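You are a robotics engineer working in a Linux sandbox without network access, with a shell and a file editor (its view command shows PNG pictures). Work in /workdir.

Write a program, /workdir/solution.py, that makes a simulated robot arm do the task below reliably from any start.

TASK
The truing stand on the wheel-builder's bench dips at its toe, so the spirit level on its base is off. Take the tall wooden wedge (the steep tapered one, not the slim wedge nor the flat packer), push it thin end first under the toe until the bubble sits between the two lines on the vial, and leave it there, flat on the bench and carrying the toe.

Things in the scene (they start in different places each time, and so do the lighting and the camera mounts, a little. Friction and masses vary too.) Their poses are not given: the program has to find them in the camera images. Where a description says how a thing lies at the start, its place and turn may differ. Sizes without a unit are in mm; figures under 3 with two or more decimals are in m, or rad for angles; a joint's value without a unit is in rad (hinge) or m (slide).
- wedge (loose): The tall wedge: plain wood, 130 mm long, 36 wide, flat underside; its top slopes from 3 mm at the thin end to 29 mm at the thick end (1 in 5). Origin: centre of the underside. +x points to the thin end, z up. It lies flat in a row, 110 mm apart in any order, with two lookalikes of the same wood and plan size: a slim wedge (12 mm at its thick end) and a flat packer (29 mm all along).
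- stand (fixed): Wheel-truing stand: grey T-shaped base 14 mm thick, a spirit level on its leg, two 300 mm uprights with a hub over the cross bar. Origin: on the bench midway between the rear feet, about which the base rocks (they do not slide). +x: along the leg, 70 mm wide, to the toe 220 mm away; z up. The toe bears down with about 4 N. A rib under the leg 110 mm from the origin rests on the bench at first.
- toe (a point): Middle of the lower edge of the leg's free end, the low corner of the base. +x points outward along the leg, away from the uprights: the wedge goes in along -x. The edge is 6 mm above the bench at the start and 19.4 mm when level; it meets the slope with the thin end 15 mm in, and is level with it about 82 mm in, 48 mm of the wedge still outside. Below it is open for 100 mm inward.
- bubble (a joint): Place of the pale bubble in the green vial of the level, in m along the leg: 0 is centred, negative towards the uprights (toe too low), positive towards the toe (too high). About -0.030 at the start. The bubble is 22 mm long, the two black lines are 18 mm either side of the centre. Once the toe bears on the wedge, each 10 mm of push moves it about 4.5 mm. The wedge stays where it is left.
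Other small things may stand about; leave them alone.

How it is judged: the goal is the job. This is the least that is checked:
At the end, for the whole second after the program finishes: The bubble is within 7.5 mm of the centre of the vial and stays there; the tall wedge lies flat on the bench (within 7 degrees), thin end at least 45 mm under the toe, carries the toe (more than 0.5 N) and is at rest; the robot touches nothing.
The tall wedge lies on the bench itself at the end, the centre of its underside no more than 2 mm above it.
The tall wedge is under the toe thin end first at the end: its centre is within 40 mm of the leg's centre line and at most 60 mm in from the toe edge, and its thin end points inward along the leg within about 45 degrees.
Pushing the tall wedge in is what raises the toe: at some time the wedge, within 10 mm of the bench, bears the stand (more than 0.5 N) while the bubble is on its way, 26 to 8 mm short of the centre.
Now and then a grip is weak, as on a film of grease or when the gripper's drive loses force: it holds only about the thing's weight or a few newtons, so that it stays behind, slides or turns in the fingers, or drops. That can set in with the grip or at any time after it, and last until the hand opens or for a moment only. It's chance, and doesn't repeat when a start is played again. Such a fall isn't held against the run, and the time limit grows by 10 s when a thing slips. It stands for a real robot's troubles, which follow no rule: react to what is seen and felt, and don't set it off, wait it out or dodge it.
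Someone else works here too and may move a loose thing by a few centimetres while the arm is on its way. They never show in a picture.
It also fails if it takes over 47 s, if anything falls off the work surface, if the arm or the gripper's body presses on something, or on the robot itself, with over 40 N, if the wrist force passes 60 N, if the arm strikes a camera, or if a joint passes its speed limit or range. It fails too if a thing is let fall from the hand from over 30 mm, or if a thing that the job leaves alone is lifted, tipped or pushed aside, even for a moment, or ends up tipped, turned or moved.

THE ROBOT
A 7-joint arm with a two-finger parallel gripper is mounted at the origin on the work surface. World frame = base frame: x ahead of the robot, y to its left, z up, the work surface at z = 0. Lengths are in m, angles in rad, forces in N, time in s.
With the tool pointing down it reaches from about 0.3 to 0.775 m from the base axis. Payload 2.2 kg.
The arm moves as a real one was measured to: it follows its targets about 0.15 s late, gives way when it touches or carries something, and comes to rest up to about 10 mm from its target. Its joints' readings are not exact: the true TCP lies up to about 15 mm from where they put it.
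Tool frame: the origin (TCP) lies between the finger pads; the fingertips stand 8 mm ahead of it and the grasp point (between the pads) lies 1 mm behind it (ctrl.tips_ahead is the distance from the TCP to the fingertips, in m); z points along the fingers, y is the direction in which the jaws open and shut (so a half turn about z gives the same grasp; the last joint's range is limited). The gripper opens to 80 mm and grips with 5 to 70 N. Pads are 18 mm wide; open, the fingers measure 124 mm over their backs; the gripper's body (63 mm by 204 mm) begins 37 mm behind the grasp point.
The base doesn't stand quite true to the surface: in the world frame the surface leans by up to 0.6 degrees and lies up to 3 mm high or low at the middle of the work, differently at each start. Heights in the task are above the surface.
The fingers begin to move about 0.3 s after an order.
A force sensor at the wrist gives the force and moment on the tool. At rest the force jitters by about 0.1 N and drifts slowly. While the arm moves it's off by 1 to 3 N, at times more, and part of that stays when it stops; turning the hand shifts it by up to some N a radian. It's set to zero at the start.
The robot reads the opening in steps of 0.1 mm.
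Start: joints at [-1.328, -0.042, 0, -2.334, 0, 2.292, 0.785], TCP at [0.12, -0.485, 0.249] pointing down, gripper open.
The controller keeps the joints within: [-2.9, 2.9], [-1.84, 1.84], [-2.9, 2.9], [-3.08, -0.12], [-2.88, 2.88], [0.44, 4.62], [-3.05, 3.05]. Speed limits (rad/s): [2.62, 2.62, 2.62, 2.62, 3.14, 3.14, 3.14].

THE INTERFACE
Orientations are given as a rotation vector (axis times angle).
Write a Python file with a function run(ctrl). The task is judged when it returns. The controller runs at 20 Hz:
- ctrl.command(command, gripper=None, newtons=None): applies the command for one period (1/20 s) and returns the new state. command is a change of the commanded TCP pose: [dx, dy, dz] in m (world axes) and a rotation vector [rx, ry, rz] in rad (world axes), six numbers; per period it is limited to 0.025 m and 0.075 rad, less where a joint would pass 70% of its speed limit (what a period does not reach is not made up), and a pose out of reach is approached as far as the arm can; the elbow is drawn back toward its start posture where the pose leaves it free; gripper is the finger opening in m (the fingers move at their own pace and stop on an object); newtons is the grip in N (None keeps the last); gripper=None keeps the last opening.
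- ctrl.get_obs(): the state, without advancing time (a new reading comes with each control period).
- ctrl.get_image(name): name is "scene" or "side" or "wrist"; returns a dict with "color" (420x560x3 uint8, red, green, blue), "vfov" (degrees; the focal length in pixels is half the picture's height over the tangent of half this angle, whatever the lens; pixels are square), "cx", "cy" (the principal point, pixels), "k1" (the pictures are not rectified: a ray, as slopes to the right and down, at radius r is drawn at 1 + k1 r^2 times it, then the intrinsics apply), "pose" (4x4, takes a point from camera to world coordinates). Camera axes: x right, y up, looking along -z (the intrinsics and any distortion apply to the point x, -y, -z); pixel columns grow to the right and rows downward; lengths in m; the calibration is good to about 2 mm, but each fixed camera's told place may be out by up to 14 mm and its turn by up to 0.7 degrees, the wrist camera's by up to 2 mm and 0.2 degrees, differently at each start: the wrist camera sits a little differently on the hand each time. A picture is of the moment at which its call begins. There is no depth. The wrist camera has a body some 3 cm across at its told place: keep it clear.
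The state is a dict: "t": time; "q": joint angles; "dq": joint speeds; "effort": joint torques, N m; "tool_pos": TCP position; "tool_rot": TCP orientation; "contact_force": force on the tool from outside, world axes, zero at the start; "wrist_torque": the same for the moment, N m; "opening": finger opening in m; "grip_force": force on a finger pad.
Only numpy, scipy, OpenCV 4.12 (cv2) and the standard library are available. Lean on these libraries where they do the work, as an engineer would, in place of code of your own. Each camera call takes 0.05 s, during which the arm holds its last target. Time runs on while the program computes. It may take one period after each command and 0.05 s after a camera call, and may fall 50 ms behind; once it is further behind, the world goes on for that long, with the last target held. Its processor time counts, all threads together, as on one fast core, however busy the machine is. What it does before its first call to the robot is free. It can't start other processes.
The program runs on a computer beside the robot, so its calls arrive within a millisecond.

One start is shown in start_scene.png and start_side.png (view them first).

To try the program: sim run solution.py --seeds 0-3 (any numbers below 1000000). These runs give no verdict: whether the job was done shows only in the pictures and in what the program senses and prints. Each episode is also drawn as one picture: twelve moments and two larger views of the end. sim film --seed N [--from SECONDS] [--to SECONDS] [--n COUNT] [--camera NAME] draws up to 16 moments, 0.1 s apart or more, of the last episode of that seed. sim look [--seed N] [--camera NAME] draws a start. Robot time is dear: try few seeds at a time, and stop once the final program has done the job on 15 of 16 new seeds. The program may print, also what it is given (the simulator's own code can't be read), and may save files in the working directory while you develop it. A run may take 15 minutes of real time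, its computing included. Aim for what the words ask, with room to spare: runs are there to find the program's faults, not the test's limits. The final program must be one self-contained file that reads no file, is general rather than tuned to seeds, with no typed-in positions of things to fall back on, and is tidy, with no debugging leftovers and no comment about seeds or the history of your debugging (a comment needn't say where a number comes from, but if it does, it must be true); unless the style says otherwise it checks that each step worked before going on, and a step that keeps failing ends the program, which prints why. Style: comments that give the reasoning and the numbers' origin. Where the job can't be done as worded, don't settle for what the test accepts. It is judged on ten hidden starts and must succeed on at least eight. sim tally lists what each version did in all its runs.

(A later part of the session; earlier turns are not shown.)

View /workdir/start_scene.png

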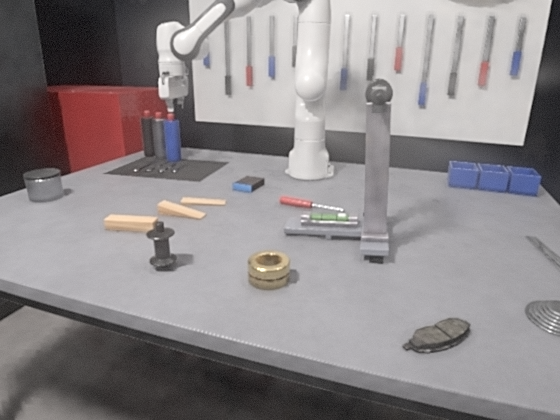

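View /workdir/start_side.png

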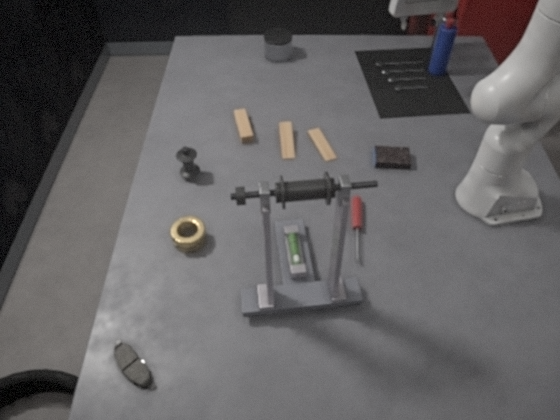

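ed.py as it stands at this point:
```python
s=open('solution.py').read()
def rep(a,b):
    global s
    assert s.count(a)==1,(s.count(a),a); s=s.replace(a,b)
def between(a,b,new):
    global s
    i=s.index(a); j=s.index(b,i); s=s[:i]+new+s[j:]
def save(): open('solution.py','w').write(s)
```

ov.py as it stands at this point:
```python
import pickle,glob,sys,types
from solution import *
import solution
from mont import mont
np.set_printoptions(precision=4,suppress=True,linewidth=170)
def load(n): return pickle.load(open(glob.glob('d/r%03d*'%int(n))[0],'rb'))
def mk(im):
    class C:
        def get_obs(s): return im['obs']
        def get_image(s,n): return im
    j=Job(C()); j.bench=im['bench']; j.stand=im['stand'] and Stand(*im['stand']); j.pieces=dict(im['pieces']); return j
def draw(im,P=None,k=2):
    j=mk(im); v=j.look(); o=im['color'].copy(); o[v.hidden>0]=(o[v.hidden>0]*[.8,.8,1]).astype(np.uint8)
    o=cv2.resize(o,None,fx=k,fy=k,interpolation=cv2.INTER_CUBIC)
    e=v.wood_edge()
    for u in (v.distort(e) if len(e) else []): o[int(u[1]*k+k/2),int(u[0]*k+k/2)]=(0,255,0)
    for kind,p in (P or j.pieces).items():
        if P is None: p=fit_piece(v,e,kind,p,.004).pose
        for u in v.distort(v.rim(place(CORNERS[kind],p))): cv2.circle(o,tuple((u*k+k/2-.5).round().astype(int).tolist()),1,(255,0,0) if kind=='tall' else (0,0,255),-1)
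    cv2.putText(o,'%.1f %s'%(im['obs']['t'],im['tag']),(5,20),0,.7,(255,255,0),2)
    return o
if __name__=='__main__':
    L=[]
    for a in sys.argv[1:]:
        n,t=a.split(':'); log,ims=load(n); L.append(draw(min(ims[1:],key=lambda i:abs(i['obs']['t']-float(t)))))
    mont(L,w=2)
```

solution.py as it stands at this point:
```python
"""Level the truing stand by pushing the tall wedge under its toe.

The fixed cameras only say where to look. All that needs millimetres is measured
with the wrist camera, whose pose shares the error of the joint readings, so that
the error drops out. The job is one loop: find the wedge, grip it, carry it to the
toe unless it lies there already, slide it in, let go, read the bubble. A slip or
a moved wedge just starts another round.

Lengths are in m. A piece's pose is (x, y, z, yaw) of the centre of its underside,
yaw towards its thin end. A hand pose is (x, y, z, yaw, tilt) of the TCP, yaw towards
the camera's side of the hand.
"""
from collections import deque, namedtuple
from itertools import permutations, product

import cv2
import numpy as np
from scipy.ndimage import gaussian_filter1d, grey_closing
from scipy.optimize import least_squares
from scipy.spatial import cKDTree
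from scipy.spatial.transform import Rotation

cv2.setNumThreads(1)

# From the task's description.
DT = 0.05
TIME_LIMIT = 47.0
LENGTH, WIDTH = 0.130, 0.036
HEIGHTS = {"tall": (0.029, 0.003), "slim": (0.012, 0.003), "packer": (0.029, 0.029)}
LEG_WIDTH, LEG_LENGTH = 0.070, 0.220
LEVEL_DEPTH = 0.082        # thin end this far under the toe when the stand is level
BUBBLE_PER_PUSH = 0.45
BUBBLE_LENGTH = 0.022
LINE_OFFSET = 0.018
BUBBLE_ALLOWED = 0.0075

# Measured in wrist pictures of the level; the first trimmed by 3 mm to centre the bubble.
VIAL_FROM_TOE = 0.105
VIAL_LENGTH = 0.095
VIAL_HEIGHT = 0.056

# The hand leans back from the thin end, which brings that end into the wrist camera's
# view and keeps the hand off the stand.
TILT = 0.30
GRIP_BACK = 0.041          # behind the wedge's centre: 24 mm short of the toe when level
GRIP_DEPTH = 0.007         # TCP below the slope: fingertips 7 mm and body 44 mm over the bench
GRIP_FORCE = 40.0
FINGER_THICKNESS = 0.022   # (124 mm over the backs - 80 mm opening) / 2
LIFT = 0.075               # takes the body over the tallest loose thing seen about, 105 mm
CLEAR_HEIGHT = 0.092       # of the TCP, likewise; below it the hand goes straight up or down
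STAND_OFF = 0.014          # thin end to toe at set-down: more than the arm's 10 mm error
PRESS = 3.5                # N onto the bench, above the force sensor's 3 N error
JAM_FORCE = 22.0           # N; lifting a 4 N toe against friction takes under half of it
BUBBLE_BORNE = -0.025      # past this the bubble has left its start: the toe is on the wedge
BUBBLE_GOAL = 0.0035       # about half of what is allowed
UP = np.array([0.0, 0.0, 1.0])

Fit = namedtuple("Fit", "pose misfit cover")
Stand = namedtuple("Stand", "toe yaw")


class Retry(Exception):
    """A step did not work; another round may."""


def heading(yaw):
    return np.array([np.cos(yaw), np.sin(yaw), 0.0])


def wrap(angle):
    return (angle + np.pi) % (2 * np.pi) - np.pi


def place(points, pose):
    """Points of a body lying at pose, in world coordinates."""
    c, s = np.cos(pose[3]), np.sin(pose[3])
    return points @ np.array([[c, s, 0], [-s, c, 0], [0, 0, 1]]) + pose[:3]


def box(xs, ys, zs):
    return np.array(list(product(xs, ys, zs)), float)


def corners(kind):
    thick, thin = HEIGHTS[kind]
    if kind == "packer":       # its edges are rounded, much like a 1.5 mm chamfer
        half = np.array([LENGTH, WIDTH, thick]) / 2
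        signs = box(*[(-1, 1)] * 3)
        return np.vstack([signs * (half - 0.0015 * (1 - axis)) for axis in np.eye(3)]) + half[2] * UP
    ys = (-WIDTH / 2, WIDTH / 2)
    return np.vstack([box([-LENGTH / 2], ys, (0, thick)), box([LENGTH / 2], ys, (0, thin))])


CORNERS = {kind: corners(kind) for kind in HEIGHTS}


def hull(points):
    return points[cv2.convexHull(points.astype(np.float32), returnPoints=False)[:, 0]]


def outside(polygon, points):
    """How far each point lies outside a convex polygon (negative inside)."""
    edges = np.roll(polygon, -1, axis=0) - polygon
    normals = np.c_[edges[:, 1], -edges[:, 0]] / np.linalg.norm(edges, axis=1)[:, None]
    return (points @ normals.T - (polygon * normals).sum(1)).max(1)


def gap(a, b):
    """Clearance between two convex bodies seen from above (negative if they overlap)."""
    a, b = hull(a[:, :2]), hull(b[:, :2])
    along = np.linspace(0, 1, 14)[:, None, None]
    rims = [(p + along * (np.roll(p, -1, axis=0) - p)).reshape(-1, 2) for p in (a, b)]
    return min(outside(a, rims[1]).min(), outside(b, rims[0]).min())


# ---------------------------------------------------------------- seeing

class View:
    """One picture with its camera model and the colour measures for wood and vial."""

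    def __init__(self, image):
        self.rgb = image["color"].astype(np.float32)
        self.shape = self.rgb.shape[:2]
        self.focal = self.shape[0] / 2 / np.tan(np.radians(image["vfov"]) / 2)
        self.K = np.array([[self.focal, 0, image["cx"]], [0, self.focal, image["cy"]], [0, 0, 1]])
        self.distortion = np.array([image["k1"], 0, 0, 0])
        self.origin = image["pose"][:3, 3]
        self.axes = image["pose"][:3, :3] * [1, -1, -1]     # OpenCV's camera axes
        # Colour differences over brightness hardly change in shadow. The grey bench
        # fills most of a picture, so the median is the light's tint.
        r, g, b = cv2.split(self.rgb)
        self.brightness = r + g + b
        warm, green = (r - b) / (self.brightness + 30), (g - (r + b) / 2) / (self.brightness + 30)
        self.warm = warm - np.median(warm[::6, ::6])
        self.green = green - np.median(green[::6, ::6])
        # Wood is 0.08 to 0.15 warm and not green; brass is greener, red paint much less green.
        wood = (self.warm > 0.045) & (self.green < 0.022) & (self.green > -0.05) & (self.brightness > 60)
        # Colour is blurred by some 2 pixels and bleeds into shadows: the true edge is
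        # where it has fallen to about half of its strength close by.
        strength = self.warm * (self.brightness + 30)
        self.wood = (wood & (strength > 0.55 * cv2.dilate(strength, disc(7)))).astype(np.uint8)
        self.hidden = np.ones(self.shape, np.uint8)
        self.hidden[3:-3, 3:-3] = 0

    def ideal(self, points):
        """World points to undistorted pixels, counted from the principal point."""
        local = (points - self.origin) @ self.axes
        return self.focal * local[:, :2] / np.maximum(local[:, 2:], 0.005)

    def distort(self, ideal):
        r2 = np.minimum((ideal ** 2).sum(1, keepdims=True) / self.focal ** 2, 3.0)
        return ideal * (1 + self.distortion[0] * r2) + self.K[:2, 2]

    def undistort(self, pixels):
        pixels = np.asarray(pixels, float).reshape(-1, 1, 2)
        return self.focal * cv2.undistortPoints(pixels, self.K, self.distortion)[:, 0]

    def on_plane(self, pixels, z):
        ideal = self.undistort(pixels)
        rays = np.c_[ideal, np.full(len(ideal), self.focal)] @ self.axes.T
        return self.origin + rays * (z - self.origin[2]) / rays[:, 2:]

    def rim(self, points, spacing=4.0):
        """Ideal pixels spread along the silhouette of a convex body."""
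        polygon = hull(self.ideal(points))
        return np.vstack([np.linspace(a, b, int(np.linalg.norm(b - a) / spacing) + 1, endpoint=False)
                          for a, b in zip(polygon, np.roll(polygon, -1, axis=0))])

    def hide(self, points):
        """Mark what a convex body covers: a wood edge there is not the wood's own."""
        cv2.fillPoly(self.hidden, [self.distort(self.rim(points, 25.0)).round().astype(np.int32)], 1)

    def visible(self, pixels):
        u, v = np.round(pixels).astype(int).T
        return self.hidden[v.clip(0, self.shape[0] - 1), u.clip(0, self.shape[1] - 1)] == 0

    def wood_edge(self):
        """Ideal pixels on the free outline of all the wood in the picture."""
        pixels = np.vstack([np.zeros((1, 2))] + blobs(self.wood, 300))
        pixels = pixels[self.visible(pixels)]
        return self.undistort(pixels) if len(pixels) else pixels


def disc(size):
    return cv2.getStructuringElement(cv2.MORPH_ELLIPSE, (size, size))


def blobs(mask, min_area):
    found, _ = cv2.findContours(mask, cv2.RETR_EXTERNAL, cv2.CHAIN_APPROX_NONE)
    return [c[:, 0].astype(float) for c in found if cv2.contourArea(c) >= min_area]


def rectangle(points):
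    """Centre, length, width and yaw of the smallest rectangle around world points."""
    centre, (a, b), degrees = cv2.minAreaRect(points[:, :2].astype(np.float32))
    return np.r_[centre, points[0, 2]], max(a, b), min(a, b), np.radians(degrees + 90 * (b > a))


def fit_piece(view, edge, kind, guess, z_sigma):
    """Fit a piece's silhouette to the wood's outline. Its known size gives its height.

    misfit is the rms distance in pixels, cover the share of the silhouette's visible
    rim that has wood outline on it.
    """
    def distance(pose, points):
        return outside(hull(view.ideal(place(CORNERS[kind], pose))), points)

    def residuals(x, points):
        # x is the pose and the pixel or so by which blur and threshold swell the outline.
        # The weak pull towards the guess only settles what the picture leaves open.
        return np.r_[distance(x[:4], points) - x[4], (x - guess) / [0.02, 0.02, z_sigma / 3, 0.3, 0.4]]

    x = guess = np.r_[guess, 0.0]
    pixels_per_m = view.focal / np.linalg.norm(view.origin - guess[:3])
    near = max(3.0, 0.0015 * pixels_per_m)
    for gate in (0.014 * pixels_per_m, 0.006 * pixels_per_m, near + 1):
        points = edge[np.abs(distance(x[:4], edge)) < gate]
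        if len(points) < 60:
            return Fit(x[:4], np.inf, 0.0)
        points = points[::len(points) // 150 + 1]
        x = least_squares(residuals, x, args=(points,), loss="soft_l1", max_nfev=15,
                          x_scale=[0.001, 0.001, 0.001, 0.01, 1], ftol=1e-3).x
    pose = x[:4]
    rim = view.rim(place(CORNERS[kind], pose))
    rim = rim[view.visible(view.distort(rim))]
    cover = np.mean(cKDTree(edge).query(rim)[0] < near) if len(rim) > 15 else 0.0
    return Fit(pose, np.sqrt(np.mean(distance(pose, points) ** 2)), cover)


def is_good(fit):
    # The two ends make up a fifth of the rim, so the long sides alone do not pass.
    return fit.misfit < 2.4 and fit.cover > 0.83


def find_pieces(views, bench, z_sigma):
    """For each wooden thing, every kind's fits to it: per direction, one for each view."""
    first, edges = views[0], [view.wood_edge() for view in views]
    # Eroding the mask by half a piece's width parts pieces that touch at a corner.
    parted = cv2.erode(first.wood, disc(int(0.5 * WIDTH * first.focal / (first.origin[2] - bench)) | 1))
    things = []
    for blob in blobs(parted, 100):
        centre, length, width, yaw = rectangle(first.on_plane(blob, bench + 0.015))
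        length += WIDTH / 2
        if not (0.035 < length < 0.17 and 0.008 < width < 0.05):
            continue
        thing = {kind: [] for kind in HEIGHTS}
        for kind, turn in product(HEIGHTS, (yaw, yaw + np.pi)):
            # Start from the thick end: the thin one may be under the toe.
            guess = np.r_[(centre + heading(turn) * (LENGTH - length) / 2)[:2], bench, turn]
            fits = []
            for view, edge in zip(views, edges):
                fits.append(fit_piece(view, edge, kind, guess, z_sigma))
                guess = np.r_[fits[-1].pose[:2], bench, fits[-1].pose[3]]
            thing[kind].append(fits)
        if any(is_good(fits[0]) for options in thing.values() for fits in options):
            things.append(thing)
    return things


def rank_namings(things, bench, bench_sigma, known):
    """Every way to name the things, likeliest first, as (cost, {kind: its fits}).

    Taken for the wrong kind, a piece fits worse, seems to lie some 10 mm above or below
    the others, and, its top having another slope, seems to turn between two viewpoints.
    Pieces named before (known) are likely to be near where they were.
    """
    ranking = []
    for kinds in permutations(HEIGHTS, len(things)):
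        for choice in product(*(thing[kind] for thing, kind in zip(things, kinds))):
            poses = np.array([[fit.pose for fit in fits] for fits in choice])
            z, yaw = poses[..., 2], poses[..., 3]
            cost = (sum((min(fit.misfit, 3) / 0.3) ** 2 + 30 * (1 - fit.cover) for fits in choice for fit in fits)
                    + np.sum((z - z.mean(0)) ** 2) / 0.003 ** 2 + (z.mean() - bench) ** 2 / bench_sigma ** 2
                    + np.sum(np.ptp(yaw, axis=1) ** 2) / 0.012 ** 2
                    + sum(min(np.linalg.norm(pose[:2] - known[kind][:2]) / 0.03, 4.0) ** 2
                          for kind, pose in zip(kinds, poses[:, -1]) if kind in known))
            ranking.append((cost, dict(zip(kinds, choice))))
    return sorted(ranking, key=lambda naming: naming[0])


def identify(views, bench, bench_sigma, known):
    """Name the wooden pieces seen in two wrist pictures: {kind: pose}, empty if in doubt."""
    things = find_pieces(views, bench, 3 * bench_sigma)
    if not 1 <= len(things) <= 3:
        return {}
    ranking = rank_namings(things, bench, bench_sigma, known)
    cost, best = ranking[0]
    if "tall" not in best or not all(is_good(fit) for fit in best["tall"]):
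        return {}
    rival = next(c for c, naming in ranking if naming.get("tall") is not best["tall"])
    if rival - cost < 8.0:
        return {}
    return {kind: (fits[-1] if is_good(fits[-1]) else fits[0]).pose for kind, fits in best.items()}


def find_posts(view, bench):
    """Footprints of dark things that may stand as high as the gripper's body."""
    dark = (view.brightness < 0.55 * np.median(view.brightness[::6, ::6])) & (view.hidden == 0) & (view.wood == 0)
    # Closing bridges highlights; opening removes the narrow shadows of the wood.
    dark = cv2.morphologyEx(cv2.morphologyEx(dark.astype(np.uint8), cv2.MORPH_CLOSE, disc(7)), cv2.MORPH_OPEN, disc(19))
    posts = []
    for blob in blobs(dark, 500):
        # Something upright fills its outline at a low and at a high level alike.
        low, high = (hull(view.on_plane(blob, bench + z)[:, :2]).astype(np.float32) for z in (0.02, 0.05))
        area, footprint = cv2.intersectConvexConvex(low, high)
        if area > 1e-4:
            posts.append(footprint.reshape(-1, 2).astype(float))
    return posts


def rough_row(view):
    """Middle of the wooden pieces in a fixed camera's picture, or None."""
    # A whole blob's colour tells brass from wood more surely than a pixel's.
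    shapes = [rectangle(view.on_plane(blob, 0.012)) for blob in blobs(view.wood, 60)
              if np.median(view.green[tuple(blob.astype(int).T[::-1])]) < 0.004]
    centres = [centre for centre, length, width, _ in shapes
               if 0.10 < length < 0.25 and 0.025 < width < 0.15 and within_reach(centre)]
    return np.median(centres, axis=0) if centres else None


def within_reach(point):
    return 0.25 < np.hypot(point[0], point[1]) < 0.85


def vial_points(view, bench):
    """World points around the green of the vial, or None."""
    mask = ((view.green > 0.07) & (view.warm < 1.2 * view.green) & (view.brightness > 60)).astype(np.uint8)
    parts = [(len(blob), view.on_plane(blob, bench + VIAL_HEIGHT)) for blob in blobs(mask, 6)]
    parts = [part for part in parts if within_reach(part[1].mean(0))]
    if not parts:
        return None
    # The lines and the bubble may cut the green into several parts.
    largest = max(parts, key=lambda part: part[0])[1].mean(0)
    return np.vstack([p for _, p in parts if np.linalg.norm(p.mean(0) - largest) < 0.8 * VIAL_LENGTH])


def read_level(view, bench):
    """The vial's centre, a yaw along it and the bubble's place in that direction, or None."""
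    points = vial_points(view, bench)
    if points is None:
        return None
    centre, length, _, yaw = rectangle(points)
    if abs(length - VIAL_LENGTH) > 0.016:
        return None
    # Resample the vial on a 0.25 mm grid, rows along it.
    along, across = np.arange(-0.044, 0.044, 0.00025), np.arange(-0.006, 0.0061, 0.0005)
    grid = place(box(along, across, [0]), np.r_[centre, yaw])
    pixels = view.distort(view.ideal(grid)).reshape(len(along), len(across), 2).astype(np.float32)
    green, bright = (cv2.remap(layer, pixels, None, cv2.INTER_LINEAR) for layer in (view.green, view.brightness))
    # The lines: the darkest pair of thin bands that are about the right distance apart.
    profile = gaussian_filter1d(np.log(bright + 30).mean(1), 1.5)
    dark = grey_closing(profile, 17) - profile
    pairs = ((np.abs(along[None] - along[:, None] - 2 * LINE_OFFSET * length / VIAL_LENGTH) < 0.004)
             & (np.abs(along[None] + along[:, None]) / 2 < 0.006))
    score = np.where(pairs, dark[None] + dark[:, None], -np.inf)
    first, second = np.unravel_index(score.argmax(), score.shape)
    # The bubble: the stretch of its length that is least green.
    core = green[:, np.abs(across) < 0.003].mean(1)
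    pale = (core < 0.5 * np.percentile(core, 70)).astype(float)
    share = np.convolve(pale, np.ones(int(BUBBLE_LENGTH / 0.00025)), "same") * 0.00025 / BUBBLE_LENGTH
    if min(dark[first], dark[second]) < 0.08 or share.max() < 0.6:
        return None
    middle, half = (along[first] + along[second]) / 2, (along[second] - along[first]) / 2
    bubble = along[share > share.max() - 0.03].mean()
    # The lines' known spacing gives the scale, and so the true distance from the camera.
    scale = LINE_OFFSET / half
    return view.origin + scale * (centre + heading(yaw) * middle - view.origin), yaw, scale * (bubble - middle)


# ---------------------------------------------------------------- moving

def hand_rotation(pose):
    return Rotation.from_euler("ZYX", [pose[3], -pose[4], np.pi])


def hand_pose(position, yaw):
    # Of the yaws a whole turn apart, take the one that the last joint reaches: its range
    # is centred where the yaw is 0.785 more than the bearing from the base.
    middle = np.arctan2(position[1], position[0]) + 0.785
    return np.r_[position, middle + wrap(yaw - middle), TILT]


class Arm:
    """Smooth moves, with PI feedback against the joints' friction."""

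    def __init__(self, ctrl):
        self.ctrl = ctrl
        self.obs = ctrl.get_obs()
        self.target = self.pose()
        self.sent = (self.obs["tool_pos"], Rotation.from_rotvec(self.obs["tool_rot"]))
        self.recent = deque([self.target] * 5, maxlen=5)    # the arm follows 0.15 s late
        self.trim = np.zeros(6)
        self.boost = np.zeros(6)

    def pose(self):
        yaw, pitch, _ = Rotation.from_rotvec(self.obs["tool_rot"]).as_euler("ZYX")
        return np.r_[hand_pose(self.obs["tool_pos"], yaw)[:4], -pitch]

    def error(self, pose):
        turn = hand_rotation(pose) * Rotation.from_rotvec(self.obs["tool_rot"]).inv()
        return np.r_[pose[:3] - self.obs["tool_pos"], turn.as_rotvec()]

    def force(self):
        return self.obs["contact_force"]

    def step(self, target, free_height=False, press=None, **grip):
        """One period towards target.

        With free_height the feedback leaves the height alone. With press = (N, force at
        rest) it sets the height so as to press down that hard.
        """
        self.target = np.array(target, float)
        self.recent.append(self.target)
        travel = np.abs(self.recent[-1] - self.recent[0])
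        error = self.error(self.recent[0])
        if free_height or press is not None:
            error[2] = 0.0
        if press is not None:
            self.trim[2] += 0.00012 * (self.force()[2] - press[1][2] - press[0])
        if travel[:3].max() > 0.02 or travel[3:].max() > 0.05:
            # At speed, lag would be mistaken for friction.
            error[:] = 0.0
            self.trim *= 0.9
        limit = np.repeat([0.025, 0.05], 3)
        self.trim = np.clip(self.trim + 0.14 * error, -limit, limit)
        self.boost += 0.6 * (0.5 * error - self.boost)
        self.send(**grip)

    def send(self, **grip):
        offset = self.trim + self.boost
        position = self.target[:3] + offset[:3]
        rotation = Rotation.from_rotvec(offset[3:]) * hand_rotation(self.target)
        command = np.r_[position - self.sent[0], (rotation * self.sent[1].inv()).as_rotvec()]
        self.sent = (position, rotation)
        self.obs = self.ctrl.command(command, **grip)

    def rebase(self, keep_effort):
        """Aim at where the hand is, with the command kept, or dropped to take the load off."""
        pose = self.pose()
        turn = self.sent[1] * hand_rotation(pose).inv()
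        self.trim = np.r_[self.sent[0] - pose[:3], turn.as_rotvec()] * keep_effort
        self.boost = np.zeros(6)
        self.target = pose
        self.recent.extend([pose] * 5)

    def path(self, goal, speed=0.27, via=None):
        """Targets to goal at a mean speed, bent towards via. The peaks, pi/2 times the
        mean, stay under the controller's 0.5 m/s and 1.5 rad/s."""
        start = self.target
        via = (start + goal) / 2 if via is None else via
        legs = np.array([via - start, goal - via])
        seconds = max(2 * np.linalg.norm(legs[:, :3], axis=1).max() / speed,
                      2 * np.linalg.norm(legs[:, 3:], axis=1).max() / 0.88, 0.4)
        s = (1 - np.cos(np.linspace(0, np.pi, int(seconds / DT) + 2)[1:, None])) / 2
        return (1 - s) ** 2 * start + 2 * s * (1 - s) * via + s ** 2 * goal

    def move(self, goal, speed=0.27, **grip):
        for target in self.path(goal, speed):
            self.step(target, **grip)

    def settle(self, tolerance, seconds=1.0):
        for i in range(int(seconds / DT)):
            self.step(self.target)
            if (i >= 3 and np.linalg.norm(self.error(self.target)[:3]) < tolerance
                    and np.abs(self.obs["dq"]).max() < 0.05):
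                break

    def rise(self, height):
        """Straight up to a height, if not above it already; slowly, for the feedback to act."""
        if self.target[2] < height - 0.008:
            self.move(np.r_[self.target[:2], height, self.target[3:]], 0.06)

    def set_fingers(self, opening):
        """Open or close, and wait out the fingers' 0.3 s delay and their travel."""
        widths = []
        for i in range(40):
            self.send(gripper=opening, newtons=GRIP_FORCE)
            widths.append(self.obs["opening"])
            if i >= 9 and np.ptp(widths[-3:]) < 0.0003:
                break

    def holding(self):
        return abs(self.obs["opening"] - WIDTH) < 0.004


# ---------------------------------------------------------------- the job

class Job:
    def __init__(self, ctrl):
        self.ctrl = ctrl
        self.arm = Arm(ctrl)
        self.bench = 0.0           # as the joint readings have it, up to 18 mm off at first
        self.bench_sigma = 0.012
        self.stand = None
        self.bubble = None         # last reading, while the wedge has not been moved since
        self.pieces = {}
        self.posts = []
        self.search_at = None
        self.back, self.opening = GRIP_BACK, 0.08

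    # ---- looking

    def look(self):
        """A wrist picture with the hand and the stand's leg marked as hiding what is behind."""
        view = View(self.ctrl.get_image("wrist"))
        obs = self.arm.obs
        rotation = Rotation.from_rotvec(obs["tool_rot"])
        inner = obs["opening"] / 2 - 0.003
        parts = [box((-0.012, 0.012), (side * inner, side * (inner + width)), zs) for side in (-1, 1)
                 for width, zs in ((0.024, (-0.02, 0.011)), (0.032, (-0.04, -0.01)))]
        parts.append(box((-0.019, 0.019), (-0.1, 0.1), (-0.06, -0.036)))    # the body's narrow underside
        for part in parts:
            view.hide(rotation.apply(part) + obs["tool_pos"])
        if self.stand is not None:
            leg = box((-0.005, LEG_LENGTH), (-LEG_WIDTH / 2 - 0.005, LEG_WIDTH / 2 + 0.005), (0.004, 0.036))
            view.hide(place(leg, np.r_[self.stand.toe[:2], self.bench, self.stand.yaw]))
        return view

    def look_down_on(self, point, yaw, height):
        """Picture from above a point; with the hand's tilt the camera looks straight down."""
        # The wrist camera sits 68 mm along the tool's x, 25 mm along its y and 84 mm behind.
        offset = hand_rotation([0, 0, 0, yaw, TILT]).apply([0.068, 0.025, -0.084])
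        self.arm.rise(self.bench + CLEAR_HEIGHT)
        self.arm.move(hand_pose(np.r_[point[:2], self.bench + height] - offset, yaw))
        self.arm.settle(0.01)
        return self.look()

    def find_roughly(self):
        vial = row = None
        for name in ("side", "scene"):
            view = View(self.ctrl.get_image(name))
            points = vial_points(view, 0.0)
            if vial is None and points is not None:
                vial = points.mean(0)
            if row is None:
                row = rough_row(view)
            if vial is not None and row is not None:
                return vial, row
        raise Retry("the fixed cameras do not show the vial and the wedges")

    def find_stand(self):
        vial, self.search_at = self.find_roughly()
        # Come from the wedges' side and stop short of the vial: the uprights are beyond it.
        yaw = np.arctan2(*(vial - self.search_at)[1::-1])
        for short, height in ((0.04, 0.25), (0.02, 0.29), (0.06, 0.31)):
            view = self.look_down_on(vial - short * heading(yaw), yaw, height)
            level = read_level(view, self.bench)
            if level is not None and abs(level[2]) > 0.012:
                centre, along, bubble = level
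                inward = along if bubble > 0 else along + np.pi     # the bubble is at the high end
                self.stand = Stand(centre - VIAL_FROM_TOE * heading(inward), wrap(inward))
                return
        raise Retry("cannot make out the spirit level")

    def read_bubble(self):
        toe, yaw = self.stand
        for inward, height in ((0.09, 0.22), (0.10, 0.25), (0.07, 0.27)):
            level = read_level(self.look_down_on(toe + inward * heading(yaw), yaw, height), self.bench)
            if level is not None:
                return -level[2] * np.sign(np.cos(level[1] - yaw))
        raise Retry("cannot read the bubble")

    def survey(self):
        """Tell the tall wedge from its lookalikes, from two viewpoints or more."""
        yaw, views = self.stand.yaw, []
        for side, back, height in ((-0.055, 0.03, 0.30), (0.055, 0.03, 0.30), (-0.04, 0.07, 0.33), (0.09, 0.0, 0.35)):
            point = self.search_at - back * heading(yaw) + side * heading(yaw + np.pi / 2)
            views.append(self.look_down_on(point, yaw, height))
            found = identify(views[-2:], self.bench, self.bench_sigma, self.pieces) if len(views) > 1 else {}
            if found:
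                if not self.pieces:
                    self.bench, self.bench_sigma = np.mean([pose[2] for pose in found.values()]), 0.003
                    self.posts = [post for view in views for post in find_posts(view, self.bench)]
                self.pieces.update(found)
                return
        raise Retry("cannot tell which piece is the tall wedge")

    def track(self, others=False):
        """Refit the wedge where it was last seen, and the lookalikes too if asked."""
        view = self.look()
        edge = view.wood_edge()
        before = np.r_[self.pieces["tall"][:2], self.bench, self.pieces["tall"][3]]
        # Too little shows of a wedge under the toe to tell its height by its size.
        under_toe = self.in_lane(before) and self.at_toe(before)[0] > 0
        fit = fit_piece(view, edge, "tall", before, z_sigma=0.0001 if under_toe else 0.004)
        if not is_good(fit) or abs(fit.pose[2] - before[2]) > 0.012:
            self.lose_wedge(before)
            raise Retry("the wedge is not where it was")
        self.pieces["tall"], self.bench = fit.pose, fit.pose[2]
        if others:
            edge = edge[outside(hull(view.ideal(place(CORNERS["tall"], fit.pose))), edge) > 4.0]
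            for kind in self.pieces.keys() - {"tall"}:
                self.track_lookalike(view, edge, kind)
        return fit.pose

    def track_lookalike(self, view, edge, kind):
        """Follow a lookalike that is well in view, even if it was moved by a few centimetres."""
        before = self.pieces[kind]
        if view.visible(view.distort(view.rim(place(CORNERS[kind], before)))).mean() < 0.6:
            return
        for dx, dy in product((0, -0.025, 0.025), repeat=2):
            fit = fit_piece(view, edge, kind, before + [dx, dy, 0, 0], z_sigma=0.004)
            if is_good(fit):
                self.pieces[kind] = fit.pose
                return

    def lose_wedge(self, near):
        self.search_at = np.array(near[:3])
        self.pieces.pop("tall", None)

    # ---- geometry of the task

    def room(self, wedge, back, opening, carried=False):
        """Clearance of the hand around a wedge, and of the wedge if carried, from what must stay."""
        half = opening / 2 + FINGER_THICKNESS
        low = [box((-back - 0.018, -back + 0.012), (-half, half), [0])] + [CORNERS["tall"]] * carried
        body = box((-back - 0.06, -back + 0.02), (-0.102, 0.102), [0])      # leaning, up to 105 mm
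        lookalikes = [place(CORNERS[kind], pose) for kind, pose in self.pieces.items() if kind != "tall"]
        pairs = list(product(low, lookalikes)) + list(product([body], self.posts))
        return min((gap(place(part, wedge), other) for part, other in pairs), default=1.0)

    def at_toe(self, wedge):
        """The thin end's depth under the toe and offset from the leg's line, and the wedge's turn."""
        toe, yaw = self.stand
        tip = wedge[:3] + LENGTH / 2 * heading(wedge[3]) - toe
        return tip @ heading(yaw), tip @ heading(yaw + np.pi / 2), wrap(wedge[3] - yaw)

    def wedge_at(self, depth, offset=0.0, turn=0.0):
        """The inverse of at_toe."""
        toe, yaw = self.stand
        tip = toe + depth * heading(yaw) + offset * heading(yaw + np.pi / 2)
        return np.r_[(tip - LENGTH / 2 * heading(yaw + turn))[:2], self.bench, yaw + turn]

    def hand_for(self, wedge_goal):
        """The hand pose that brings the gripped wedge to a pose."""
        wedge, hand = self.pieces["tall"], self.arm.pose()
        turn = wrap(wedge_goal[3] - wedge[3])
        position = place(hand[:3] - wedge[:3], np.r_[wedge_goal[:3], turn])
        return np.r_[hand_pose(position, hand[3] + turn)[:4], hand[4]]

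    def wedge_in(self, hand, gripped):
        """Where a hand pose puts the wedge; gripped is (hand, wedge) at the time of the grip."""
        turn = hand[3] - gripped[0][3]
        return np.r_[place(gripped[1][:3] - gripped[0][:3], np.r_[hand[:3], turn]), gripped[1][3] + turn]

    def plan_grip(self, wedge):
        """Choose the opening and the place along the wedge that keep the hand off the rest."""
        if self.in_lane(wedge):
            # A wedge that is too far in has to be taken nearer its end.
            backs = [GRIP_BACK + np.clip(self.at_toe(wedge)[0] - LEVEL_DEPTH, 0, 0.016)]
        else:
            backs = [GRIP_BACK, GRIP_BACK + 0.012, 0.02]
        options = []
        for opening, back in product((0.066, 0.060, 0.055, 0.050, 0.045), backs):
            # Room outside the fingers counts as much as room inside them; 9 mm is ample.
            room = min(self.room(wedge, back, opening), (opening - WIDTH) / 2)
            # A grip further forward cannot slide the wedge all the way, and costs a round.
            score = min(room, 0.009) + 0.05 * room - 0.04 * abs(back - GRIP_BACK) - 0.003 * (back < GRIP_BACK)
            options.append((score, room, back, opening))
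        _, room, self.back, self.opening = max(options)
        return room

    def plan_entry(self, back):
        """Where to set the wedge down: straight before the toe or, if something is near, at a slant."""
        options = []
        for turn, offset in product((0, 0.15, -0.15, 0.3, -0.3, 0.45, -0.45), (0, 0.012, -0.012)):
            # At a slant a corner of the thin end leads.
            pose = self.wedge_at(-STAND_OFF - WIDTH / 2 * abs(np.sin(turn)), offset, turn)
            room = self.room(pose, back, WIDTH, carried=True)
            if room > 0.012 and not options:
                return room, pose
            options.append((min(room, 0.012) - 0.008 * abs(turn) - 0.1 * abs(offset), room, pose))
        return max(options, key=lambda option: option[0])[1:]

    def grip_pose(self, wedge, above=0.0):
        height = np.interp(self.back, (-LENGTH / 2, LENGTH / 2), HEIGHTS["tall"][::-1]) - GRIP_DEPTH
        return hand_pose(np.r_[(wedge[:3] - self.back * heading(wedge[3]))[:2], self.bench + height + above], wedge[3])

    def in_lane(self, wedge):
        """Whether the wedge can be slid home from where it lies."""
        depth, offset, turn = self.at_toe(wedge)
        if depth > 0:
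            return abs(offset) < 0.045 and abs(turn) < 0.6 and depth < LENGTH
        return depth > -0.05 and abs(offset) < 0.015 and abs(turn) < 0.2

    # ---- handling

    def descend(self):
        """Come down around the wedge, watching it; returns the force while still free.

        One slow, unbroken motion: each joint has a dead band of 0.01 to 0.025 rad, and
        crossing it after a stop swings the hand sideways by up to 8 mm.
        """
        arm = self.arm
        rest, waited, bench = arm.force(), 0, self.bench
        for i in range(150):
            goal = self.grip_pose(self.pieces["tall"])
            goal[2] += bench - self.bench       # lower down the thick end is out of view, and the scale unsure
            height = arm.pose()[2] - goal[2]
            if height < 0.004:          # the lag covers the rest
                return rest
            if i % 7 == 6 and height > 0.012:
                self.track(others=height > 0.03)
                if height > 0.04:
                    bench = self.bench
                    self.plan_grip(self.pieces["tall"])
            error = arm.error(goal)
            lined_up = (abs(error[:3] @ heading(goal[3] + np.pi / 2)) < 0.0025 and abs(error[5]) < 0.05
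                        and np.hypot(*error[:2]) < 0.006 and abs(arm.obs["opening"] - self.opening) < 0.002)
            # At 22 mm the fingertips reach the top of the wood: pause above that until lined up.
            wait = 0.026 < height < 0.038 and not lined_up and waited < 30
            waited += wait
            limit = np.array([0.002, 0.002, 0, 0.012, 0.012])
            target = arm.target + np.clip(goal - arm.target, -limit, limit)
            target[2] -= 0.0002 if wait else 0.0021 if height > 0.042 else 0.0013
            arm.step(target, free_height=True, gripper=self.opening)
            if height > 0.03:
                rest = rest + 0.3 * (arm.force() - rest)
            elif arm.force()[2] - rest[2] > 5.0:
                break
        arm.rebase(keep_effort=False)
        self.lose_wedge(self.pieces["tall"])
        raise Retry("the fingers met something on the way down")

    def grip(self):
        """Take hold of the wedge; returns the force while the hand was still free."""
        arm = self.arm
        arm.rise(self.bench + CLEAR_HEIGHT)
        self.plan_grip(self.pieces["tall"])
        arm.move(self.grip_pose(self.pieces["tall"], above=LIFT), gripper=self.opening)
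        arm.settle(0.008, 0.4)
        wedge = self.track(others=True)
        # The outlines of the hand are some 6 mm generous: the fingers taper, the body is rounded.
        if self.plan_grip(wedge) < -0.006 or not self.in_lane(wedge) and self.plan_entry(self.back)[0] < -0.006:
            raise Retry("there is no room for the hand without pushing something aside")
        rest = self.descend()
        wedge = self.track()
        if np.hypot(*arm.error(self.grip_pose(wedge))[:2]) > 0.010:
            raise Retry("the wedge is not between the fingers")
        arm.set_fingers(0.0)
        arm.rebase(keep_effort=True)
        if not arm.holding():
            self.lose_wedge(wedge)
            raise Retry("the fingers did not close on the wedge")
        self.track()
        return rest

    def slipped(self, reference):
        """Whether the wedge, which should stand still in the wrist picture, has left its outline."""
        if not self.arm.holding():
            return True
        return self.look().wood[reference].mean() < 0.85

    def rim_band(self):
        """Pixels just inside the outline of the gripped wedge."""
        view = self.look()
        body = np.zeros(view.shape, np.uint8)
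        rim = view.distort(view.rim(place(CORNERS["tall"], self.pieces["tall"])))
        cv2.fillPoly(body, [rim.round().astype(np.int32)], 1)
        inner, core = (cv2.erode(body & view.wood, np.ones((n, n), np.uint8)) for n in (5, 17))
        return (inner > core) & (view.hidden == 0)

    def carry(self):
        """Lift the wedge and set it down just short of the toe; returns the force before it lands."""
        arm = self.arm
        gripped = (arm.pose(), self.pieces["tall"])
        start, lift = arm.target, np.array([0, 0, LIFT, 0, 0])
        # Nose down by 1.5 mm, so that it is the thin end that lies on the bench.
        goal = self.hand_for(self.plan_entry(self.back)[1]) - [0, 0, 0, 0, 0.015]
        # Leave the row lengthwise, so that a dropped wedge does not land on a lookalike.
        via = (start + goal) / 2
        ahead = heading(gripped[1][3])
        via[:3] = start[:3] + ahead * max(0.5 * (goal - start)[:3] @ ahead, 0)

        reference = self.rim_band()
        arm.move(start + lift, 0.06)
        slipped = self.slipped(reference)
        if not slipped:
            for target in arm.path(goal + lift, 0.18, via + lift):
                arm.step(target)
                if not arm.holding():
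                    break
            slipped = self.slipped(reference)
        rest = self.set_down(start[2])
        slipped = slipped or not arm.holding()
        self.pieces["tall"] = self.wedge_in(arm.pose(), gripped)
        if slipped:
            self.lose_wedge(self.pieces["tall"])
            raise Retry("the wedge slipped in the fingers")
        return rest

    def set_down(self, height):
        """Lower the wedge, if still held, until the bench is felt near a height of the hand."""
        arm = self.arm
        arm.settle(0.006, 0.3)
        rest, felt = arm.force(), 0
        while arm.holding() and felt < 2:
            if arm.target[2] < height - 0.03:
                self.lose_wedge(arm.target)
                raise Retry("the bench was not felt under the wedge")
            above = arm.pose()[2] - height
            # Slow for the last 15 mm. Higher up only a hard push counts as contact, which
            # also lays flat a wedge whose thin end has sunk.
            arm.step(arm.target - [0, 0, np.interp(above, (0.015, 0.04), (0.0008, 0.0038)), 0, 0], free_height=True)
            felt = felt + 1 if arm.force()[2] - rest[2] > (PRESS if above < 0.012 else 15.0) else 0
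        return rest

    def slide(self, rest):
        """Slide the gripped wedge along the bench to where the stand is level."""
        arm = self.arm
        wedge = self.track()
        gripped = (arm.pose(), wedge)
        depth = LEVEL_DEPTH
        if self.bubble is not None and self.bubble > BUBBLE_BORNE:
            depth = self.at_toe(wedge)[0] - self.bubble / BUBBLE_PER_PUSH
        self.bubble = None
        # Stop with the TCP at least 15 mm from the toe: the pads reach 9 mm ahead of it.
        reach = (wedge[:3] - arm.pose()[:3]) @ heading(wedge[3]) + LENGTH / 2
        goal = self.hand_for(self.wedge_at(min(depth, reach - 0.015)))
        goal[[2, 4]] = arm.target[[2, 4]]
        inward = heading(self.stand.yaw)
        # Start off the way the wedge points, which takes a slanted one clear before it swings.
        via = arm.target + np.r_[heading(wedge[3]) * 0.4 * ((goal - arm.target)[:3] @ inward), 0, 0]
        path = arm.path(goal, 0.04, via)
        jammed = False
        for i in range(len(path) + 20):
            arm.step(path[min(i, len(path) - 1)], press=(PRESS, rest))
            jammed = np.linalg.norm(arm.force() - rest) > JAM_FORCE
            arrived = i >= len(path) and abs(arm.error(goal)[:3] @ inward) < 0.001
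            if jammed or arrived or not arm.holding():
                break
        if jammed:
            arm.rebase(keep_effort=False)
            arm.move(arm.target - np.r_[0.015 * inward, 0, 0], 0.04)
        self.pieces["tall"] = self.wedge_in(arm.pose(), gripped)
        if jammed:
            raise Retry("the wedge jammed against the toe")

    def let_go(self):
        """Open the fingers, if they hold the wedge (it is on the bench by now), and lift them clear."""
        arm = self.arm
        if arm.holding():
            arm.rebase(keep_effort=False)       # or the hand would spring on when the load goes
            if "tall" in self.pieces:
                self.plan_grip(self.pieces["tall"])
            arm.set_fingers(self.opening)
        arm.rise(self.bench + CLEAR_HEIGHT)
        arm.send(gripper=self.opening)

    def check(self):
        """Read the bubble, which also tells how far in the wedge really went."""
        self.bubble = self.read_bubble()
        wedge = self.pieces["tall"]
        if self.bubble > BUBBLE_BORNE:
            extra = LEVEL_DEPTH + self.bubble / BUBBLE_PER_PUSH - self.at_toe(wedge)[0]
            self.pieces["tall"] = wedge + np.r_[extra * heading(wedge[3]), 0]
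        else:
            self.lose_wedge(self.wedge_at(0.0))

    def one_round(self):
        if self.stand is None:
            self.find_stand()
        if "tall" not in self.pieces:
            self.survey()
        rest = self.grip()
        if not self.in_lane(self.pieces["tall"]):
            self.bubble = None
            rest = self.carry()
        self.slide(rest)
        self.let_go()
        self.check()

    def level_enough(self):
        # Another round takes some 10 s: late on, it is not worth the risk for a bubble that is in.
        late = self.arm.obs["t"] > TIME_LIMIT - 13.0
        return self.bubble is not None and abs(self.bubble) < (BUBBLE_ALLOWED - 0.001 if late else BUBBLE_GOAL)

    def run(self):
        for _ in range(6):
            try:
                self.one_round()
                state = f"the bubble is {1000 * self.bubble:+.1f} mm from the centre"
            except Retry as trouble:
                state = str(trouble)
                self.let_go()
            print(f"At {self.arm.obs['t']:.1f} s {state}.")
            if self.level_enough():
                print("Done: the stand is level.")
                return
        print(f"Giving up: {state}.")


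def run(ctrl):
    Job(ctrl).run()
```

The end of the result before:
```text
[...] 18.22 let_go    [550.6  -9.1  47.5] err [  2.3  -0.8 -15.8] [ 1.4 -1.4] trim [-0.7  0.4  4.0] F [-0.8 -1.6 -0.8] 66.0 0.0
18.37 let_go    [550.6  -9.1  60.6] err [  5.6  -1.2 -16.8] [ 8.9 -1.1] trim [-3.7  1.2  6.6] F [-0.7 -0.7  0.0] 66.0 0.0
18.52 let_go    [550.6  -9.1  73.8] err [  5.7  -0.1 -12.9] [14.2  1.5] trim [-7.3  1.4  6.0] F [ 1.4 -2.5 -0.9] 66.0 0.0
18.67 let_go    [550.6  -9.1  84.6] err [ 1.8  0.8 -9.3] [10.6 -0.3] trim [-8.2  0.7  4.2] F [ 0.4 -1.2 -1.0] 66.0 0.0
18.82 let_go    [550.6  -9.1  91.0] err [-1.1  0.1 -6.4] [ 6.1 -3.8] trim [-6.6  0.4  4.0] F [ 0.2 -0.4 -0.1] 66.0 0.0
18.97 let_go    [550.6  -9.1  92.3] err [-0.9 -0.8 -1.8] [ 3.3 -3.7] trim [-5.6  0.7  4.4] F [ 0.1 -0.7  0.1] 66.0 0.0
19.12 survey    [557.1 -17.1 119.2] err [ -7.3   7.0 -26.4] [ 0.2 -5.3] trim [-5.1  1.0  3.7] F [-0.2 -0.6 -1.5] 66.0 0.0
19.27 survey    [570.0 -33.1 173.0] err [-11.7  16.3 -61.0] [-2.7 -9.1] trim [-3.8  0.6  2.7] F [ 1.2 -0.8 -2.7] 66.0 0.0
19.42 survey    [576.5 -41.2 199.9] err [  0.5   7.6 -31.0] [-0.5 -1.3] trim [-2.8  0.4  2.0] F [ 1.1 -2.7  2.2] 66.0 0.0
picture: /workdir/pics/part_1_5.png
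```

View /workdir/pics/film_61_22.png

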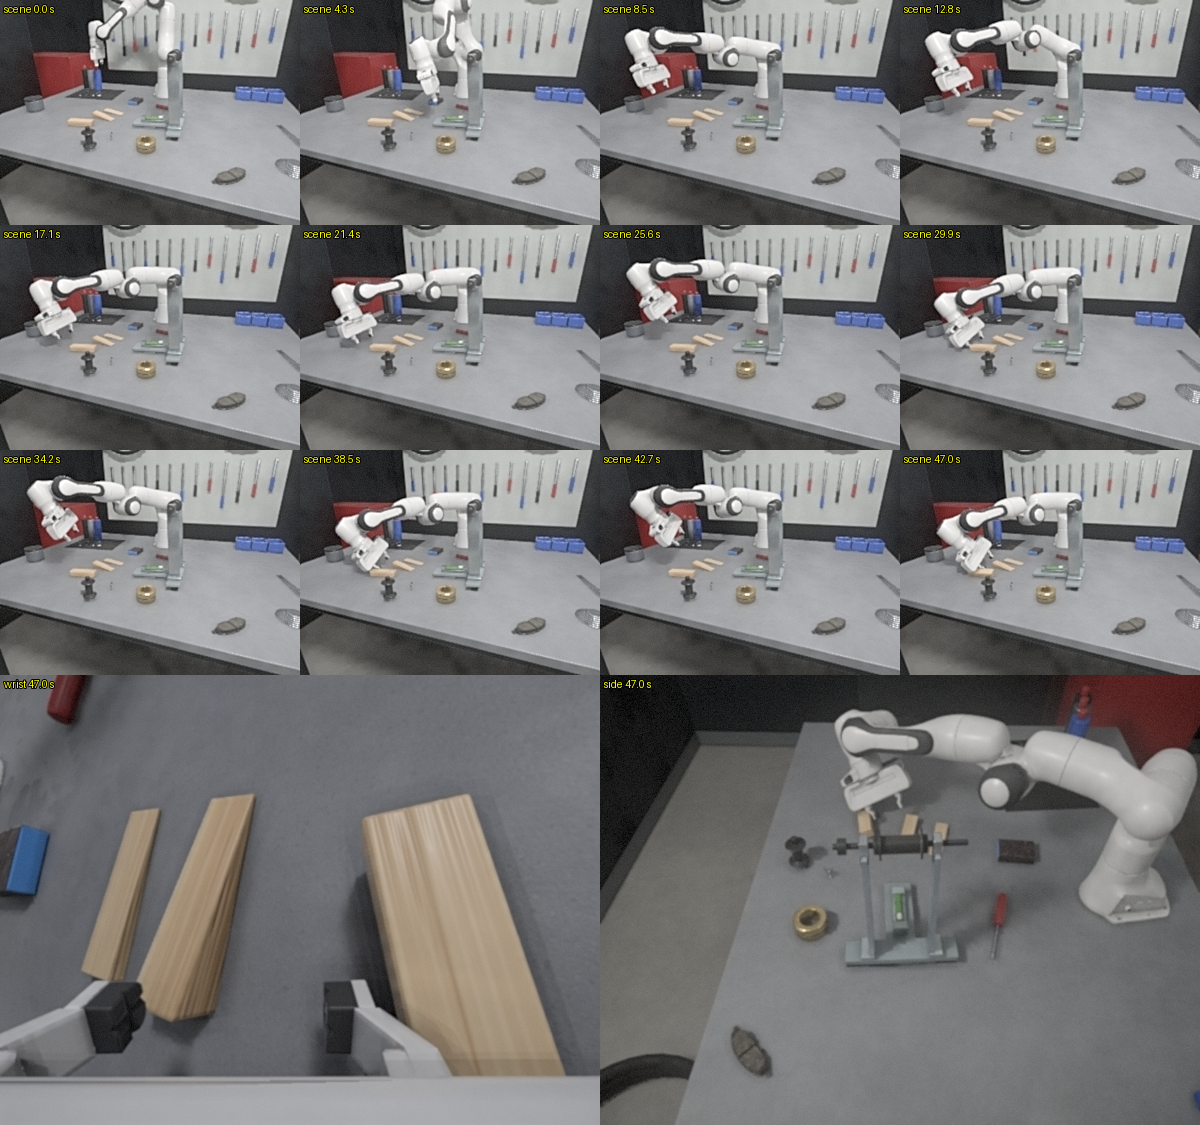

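```bash
cd /workdir; python3 - <<'E'
from ed import *
between("def rough_row(","def within_reach(",'''def wood_in(view):
    """World points on the outlines of the wooden pieces, whole or half hidden, in a fixed camera."""
    outlines = []
    for blob in blobs(view.wood, 50):
        points = view.on_plane(blob, 0.012)
        centre, length, width, _ = rectangle(points)
        # A whole blob's colour tells wood from brass, paint and dark things better than a pixel's.
        at = tuple(blob.astype(int).T[::-1])
        wooden = (-0.025 < np.median(view.green[at]) < 0.004
                  and np.median(view.brightness[at]) > 0.8 * np.median(view.brightness[::6, ::6]))
        if wooden and within_reach(centre) and length < 0.4 and width > 0.02:
            outlines.append(points)
    return outlines


''')
between("    def find_roughly(","    def find_stand(",'''    def find_roughly(self):
        """The vial and the middle of the row. The stand may hide some of either from one camera."""
        views = [View(self.ctrl.get_image(name)) for name in ("side", "scene")]
        vials = [points for points in (vial_points(view, 0.0) for view in views) if points is not None]
        wood = [points for view in views for points in wood_in(view)]
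        if not vials or not wood:
            raise Retry("the fixed cameras do not show the vial and the wedges")
        return vials[0].mean(0), rectangle(np.vstack(wood))[0]

''')
rep('''def hand_pose(position, yaw):''','''def stretch(pose):
    """Distance from shoulder to wrist for a hand pose; the arm is straight at 0.719.

    The arm has a Franka's lengths: shoulder 0.333 up, wrist 0.211 behind the TCP and 0.088 inward.
    """
    back = pose[:3] + 0.211 * (np.cos(pose[4]) * UP - np.sin(pose[4]) * heading(pose[3]))
    return np.hypot(np.hypot(back[0], back[1]) - 0.088, back[2] - 0.333)


def hand_pose(position, yaw, tilt=TILT):''')
rep("wrap(yaw - middle), TILT]","wrap(yaw - middle), tilt]")
rep("return np.r_[hand_pose(self.obs[\"tool_pos\"], yaw)[:4], -pitch]","return hand_pose(self.obs[\"tool_pos\"], yaw, -pitch)")
rep("return np.r_[hand_pose(position, hand[3] + turn)[:4], hand[4]]","return hand_pose(position, hand[3] + turn, hand[4])")
rep('''        s = (1 - np.cos(np.linspace(0, np.pi, int(seconds / DT) + 2)[1:, None])) / 2
        return (1 - s) ** 2 * start + 2 * s * (1 - s) * via + s ** 2 * goal
''','''
        def sample(count):
            s = (1 - np.cos(np.linspace(0, np.pi, count + 1)[:, None])) / 2
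            return (1 - s) ** 2 * start + 2 * s * (1 - s) * via + s ** 2 * goal

        # Far out the elbow turns fast, and the controller drops what passes 1.8 rad/s.
        elbow = 2 * np.arccos(np.minimum([stretch(pose) / 0.719 for pose in sample(20)], 1.0))
        seconds = max(seconds, 20 * np.abs(np.diff(elbow)).max() / 1.3)
        return sample(int(seconds / DT) + 1)[1:]
''')
rep('''    def rise(self, height):''','''    def go(self, goal, **grip):
        """Move through free space and make sure of arriving."""
        for _ in range(2):
            self.move(goal, **grip)
            self.settle(0.008, 0.6)
            if np.linalg.norm(self.error(goal)[:3]) < 0.015:
                return
            # The controller has dropped part of the way: count on from where the hand is.
            self.rebase(keep_effort=False)
            self.sent = (self.target[:3], hand_rotation(self.target))
        raise Retry("the arm does not get to where it is sent")

    def rise(self, height):''')
rep('''        self.arm.move(hand_pose(np.r_[point[:2], self.bench + height] - offset, yaw))
        self.arm.settle(0.01)
''','''        pose = hand_pose(np.r_[point[:2], self.bench + height] - offset, yaw)
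        while stretch(pose) > MAX_STRETCH:
            pose[:2] *= 0.99
        self.arm.go(pose)
''')
rep('''        arm.move(self.grip_pose(self.pieces["tall"], above=LIFT), gripper=self.opening)
        arm.settle(0.008, 0.4)
''','''        arm.go(self.grip_pose(self.pieces["tall"], above=LIFT), gripper=self.opening)
''')
between("        return hand_pose(np.r_[(wedge[:3] - self.back","    def in_lane(",'''        pose = hand_pose(np.r_[(wedge[:3] - self.back * heading(wedge[3]))[:2], self.bench + height], wedge[3])
        # Leaning away from the base costs reach: far out, the hand stands more upright.
        while stretch(pose) > MAX_STRETCH and pose[4] > 0.01:
            pose[4] -= 0.02
        if stretch(pose) > MAX_STRETCH + 0.025:
            raise Retry("the wedge is out of reach")
        return pose + [0, 0, above, 0, 0]

''')
rep("STAND_OFF =","MAX_STRETCH = 0.68         # shoulder to wrist: keeps the elbow bent by 0.65 rad\nSTAND_OFF =")
rep("body = box((-back - 0.06, -back + 0.02), (-0.102, 0.102), [0])      # leaning, up to 105 mm","body = box((-back - 0.06, -back + 0.028), (-0.102, 0.102), [0])     # leaning or not, up to 105 mm")
rep("(x - guess) / [0.02, 0.02, z_sigma","(x - guess) / [0.001, 0.001, z_sigma")
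rep('''            waited += wait
''','''            waited += wait
            if height < 0.026 and np.hypot(*error[:2]) > 0.009:
                raise Retry("the hand is not lined up with the wedge")
''')
rep('''        if slipped:
            self.lose_wedge(self.pieces["tall"])
            raise''','''        if not arm.holding():
            self.lose_wedge(self.pieces["tall"])
        if slipped:
            raise''')
save()
E
cat > t13.py <<'E'
from ov import *
for line in open('smap.txt'):
    n,f=line.split(); V=[View(i) for i in pickle.load(open(f,'rb'))]
    w=[wood_in(v) for v in V]; r=rectangle(np.vstack(w[0]+w[1])); vs=[vial_points(v,0) for v in V]
    print(n,len(w[0]),len(w[1]),r[0][:2],np.array(r[1:3]),[None if p is None else p.mean(0)[:2] for p in vs])
log,ims=load(9)
for tag,t,tr,o in log[20:110:8]:
    y,p,_=Rotation.from_rotvec(o['tool_rot']).as_euler('ZYX'); s=stretch(np.r_[o['tool_pos'],y,-p]); print(round(s,3),round(2*np.arccos(min(s/.719,1)),2),round(-o['q'][3]-.467,2))
E
python3 t13.py
```

```text
3 3 3 [ 0.562  -0.2107] [0.3332 0.2166] [array([0.6451, 0.1113]), array([0.686 , 0.1333])]
4 3 3 [ 0.4916 -0.2043] [0.3418 0.1822] [array([0.5822, 0.1511]), None]
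5 3 2 [ 0.5549 -0.2093] [0.2698 0.198 ] [array([0.57 , 0.213]), array([0.5924, 0.211 ])]
6 3 3 [ 0.5327 -0.2251] [0.3307 0.2289] [array([0.5177, 0.1792]), None]
7 3 1 [ 0.5365 -0.2196] [0.2325 0.1723] [array([0.6003, 0.1674]), array([0.6075, 0.1774])]
8 3 2 [ 0.5395 -0.2497] [0.3368 0.2258] [array([0.4825, 0.179 ]), None]
9 3 2 [ 0.5212 -0.1861] [0.2878 0.1903] [array([0.6046, 0.284 ]), array([0.6362, 0.2775])]
10 3 3 [ 0.5184 -0.1845] [0.2694 0.1717] [array([0.5122, 0.1207]), None]
11 3 1 [ 0.5197 -0.2723] [0.2531 0.1771] [None, array([0.4903, 0.1108])]
12 3 2 [ 0.5225 -0.2247] [0.2878 0.2131] [array([0.435, 0.301]), array([0.5022, 0.3065])]
13 3 3 [ 0.5401 -0.23  ] [0.3018 0.2154] [array([0.5779, 0.1163]), array([0.6205, 0.141 ])]
14 3 1 [ 0.56  -0.207] [0.2785 0.1811] [array([0.5809, 0.2534]), array([0.6096, 0.27  ])]
15 3 2 [ 0.5442 -0.2021] [0.3557 0.2186] [array([0.477 , 0.2056]), None]
16 3 1 [ 0.5598 -0.1949] [0.3144 0.2   ] [None, array([0.5465, 0.3297])]
17 3 4 [ 0.5423 -0.2425] [0.3908 0.1758] [array([0.6131, 0.2081]), array([0.6514, 0.229 ])]
18 2 0 [ 0.5673 -0.2047] [0.2443 0.1553] [array([0.4865, 0.2665]), None]
19 3 2 [ 0.5473 -0.1918] [0.2767 0.1946] [None, array([0.5327, 0.3252])]
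20 2 2 [ 0.5125 -0.2451] [0.3041 0.1959] [array([0.5067, 0.2227]), array([0.5304, 0.2397])]
21 3 2 [ 0.4886 -0.2409] [0.3582 0.1794] [array([0.5979, 0.2248]), array([0.6267, 0.2155])]
22 3 3 [ 0.56   -0.2273] [0.2976 0.1917] [array([0.5396, 0.0893]), array([0.5712, 0.1065])]
23 3 1 [ 0.5542 -0.2254] [0.2942 0.1871] [array([0.5469, 0.1478]), None]
24 0 1 [ 0.6335 -0.2455] [0.0923 0.0429] [array([0.6475, 0.1452]), array([0.6763, 0.1738])]
25 3 2 [ 0.4949 -0.1973] [0.344  0.2075] [array([0.576 , 0.2169]), array([0.6306, 0.2348])]
26 3 2 [ 0.5494 -0.2056] [0.315  0.1846] [array([0.5586, 0.0896]), array([0.6142, 0.1032])]
Traceback (most recent call last):
  File "/workdir/t13.py", line 4, in <module>
    w=[wood_in(v) for v in V]; r=rectangle(np.vstack(w[0]+w[1])); vs=[vial_points(v,0) for v in V]
                                           ~~~~~~~~~^^^^^^^^^^^
ValueError: need at least one array to concatenate
```

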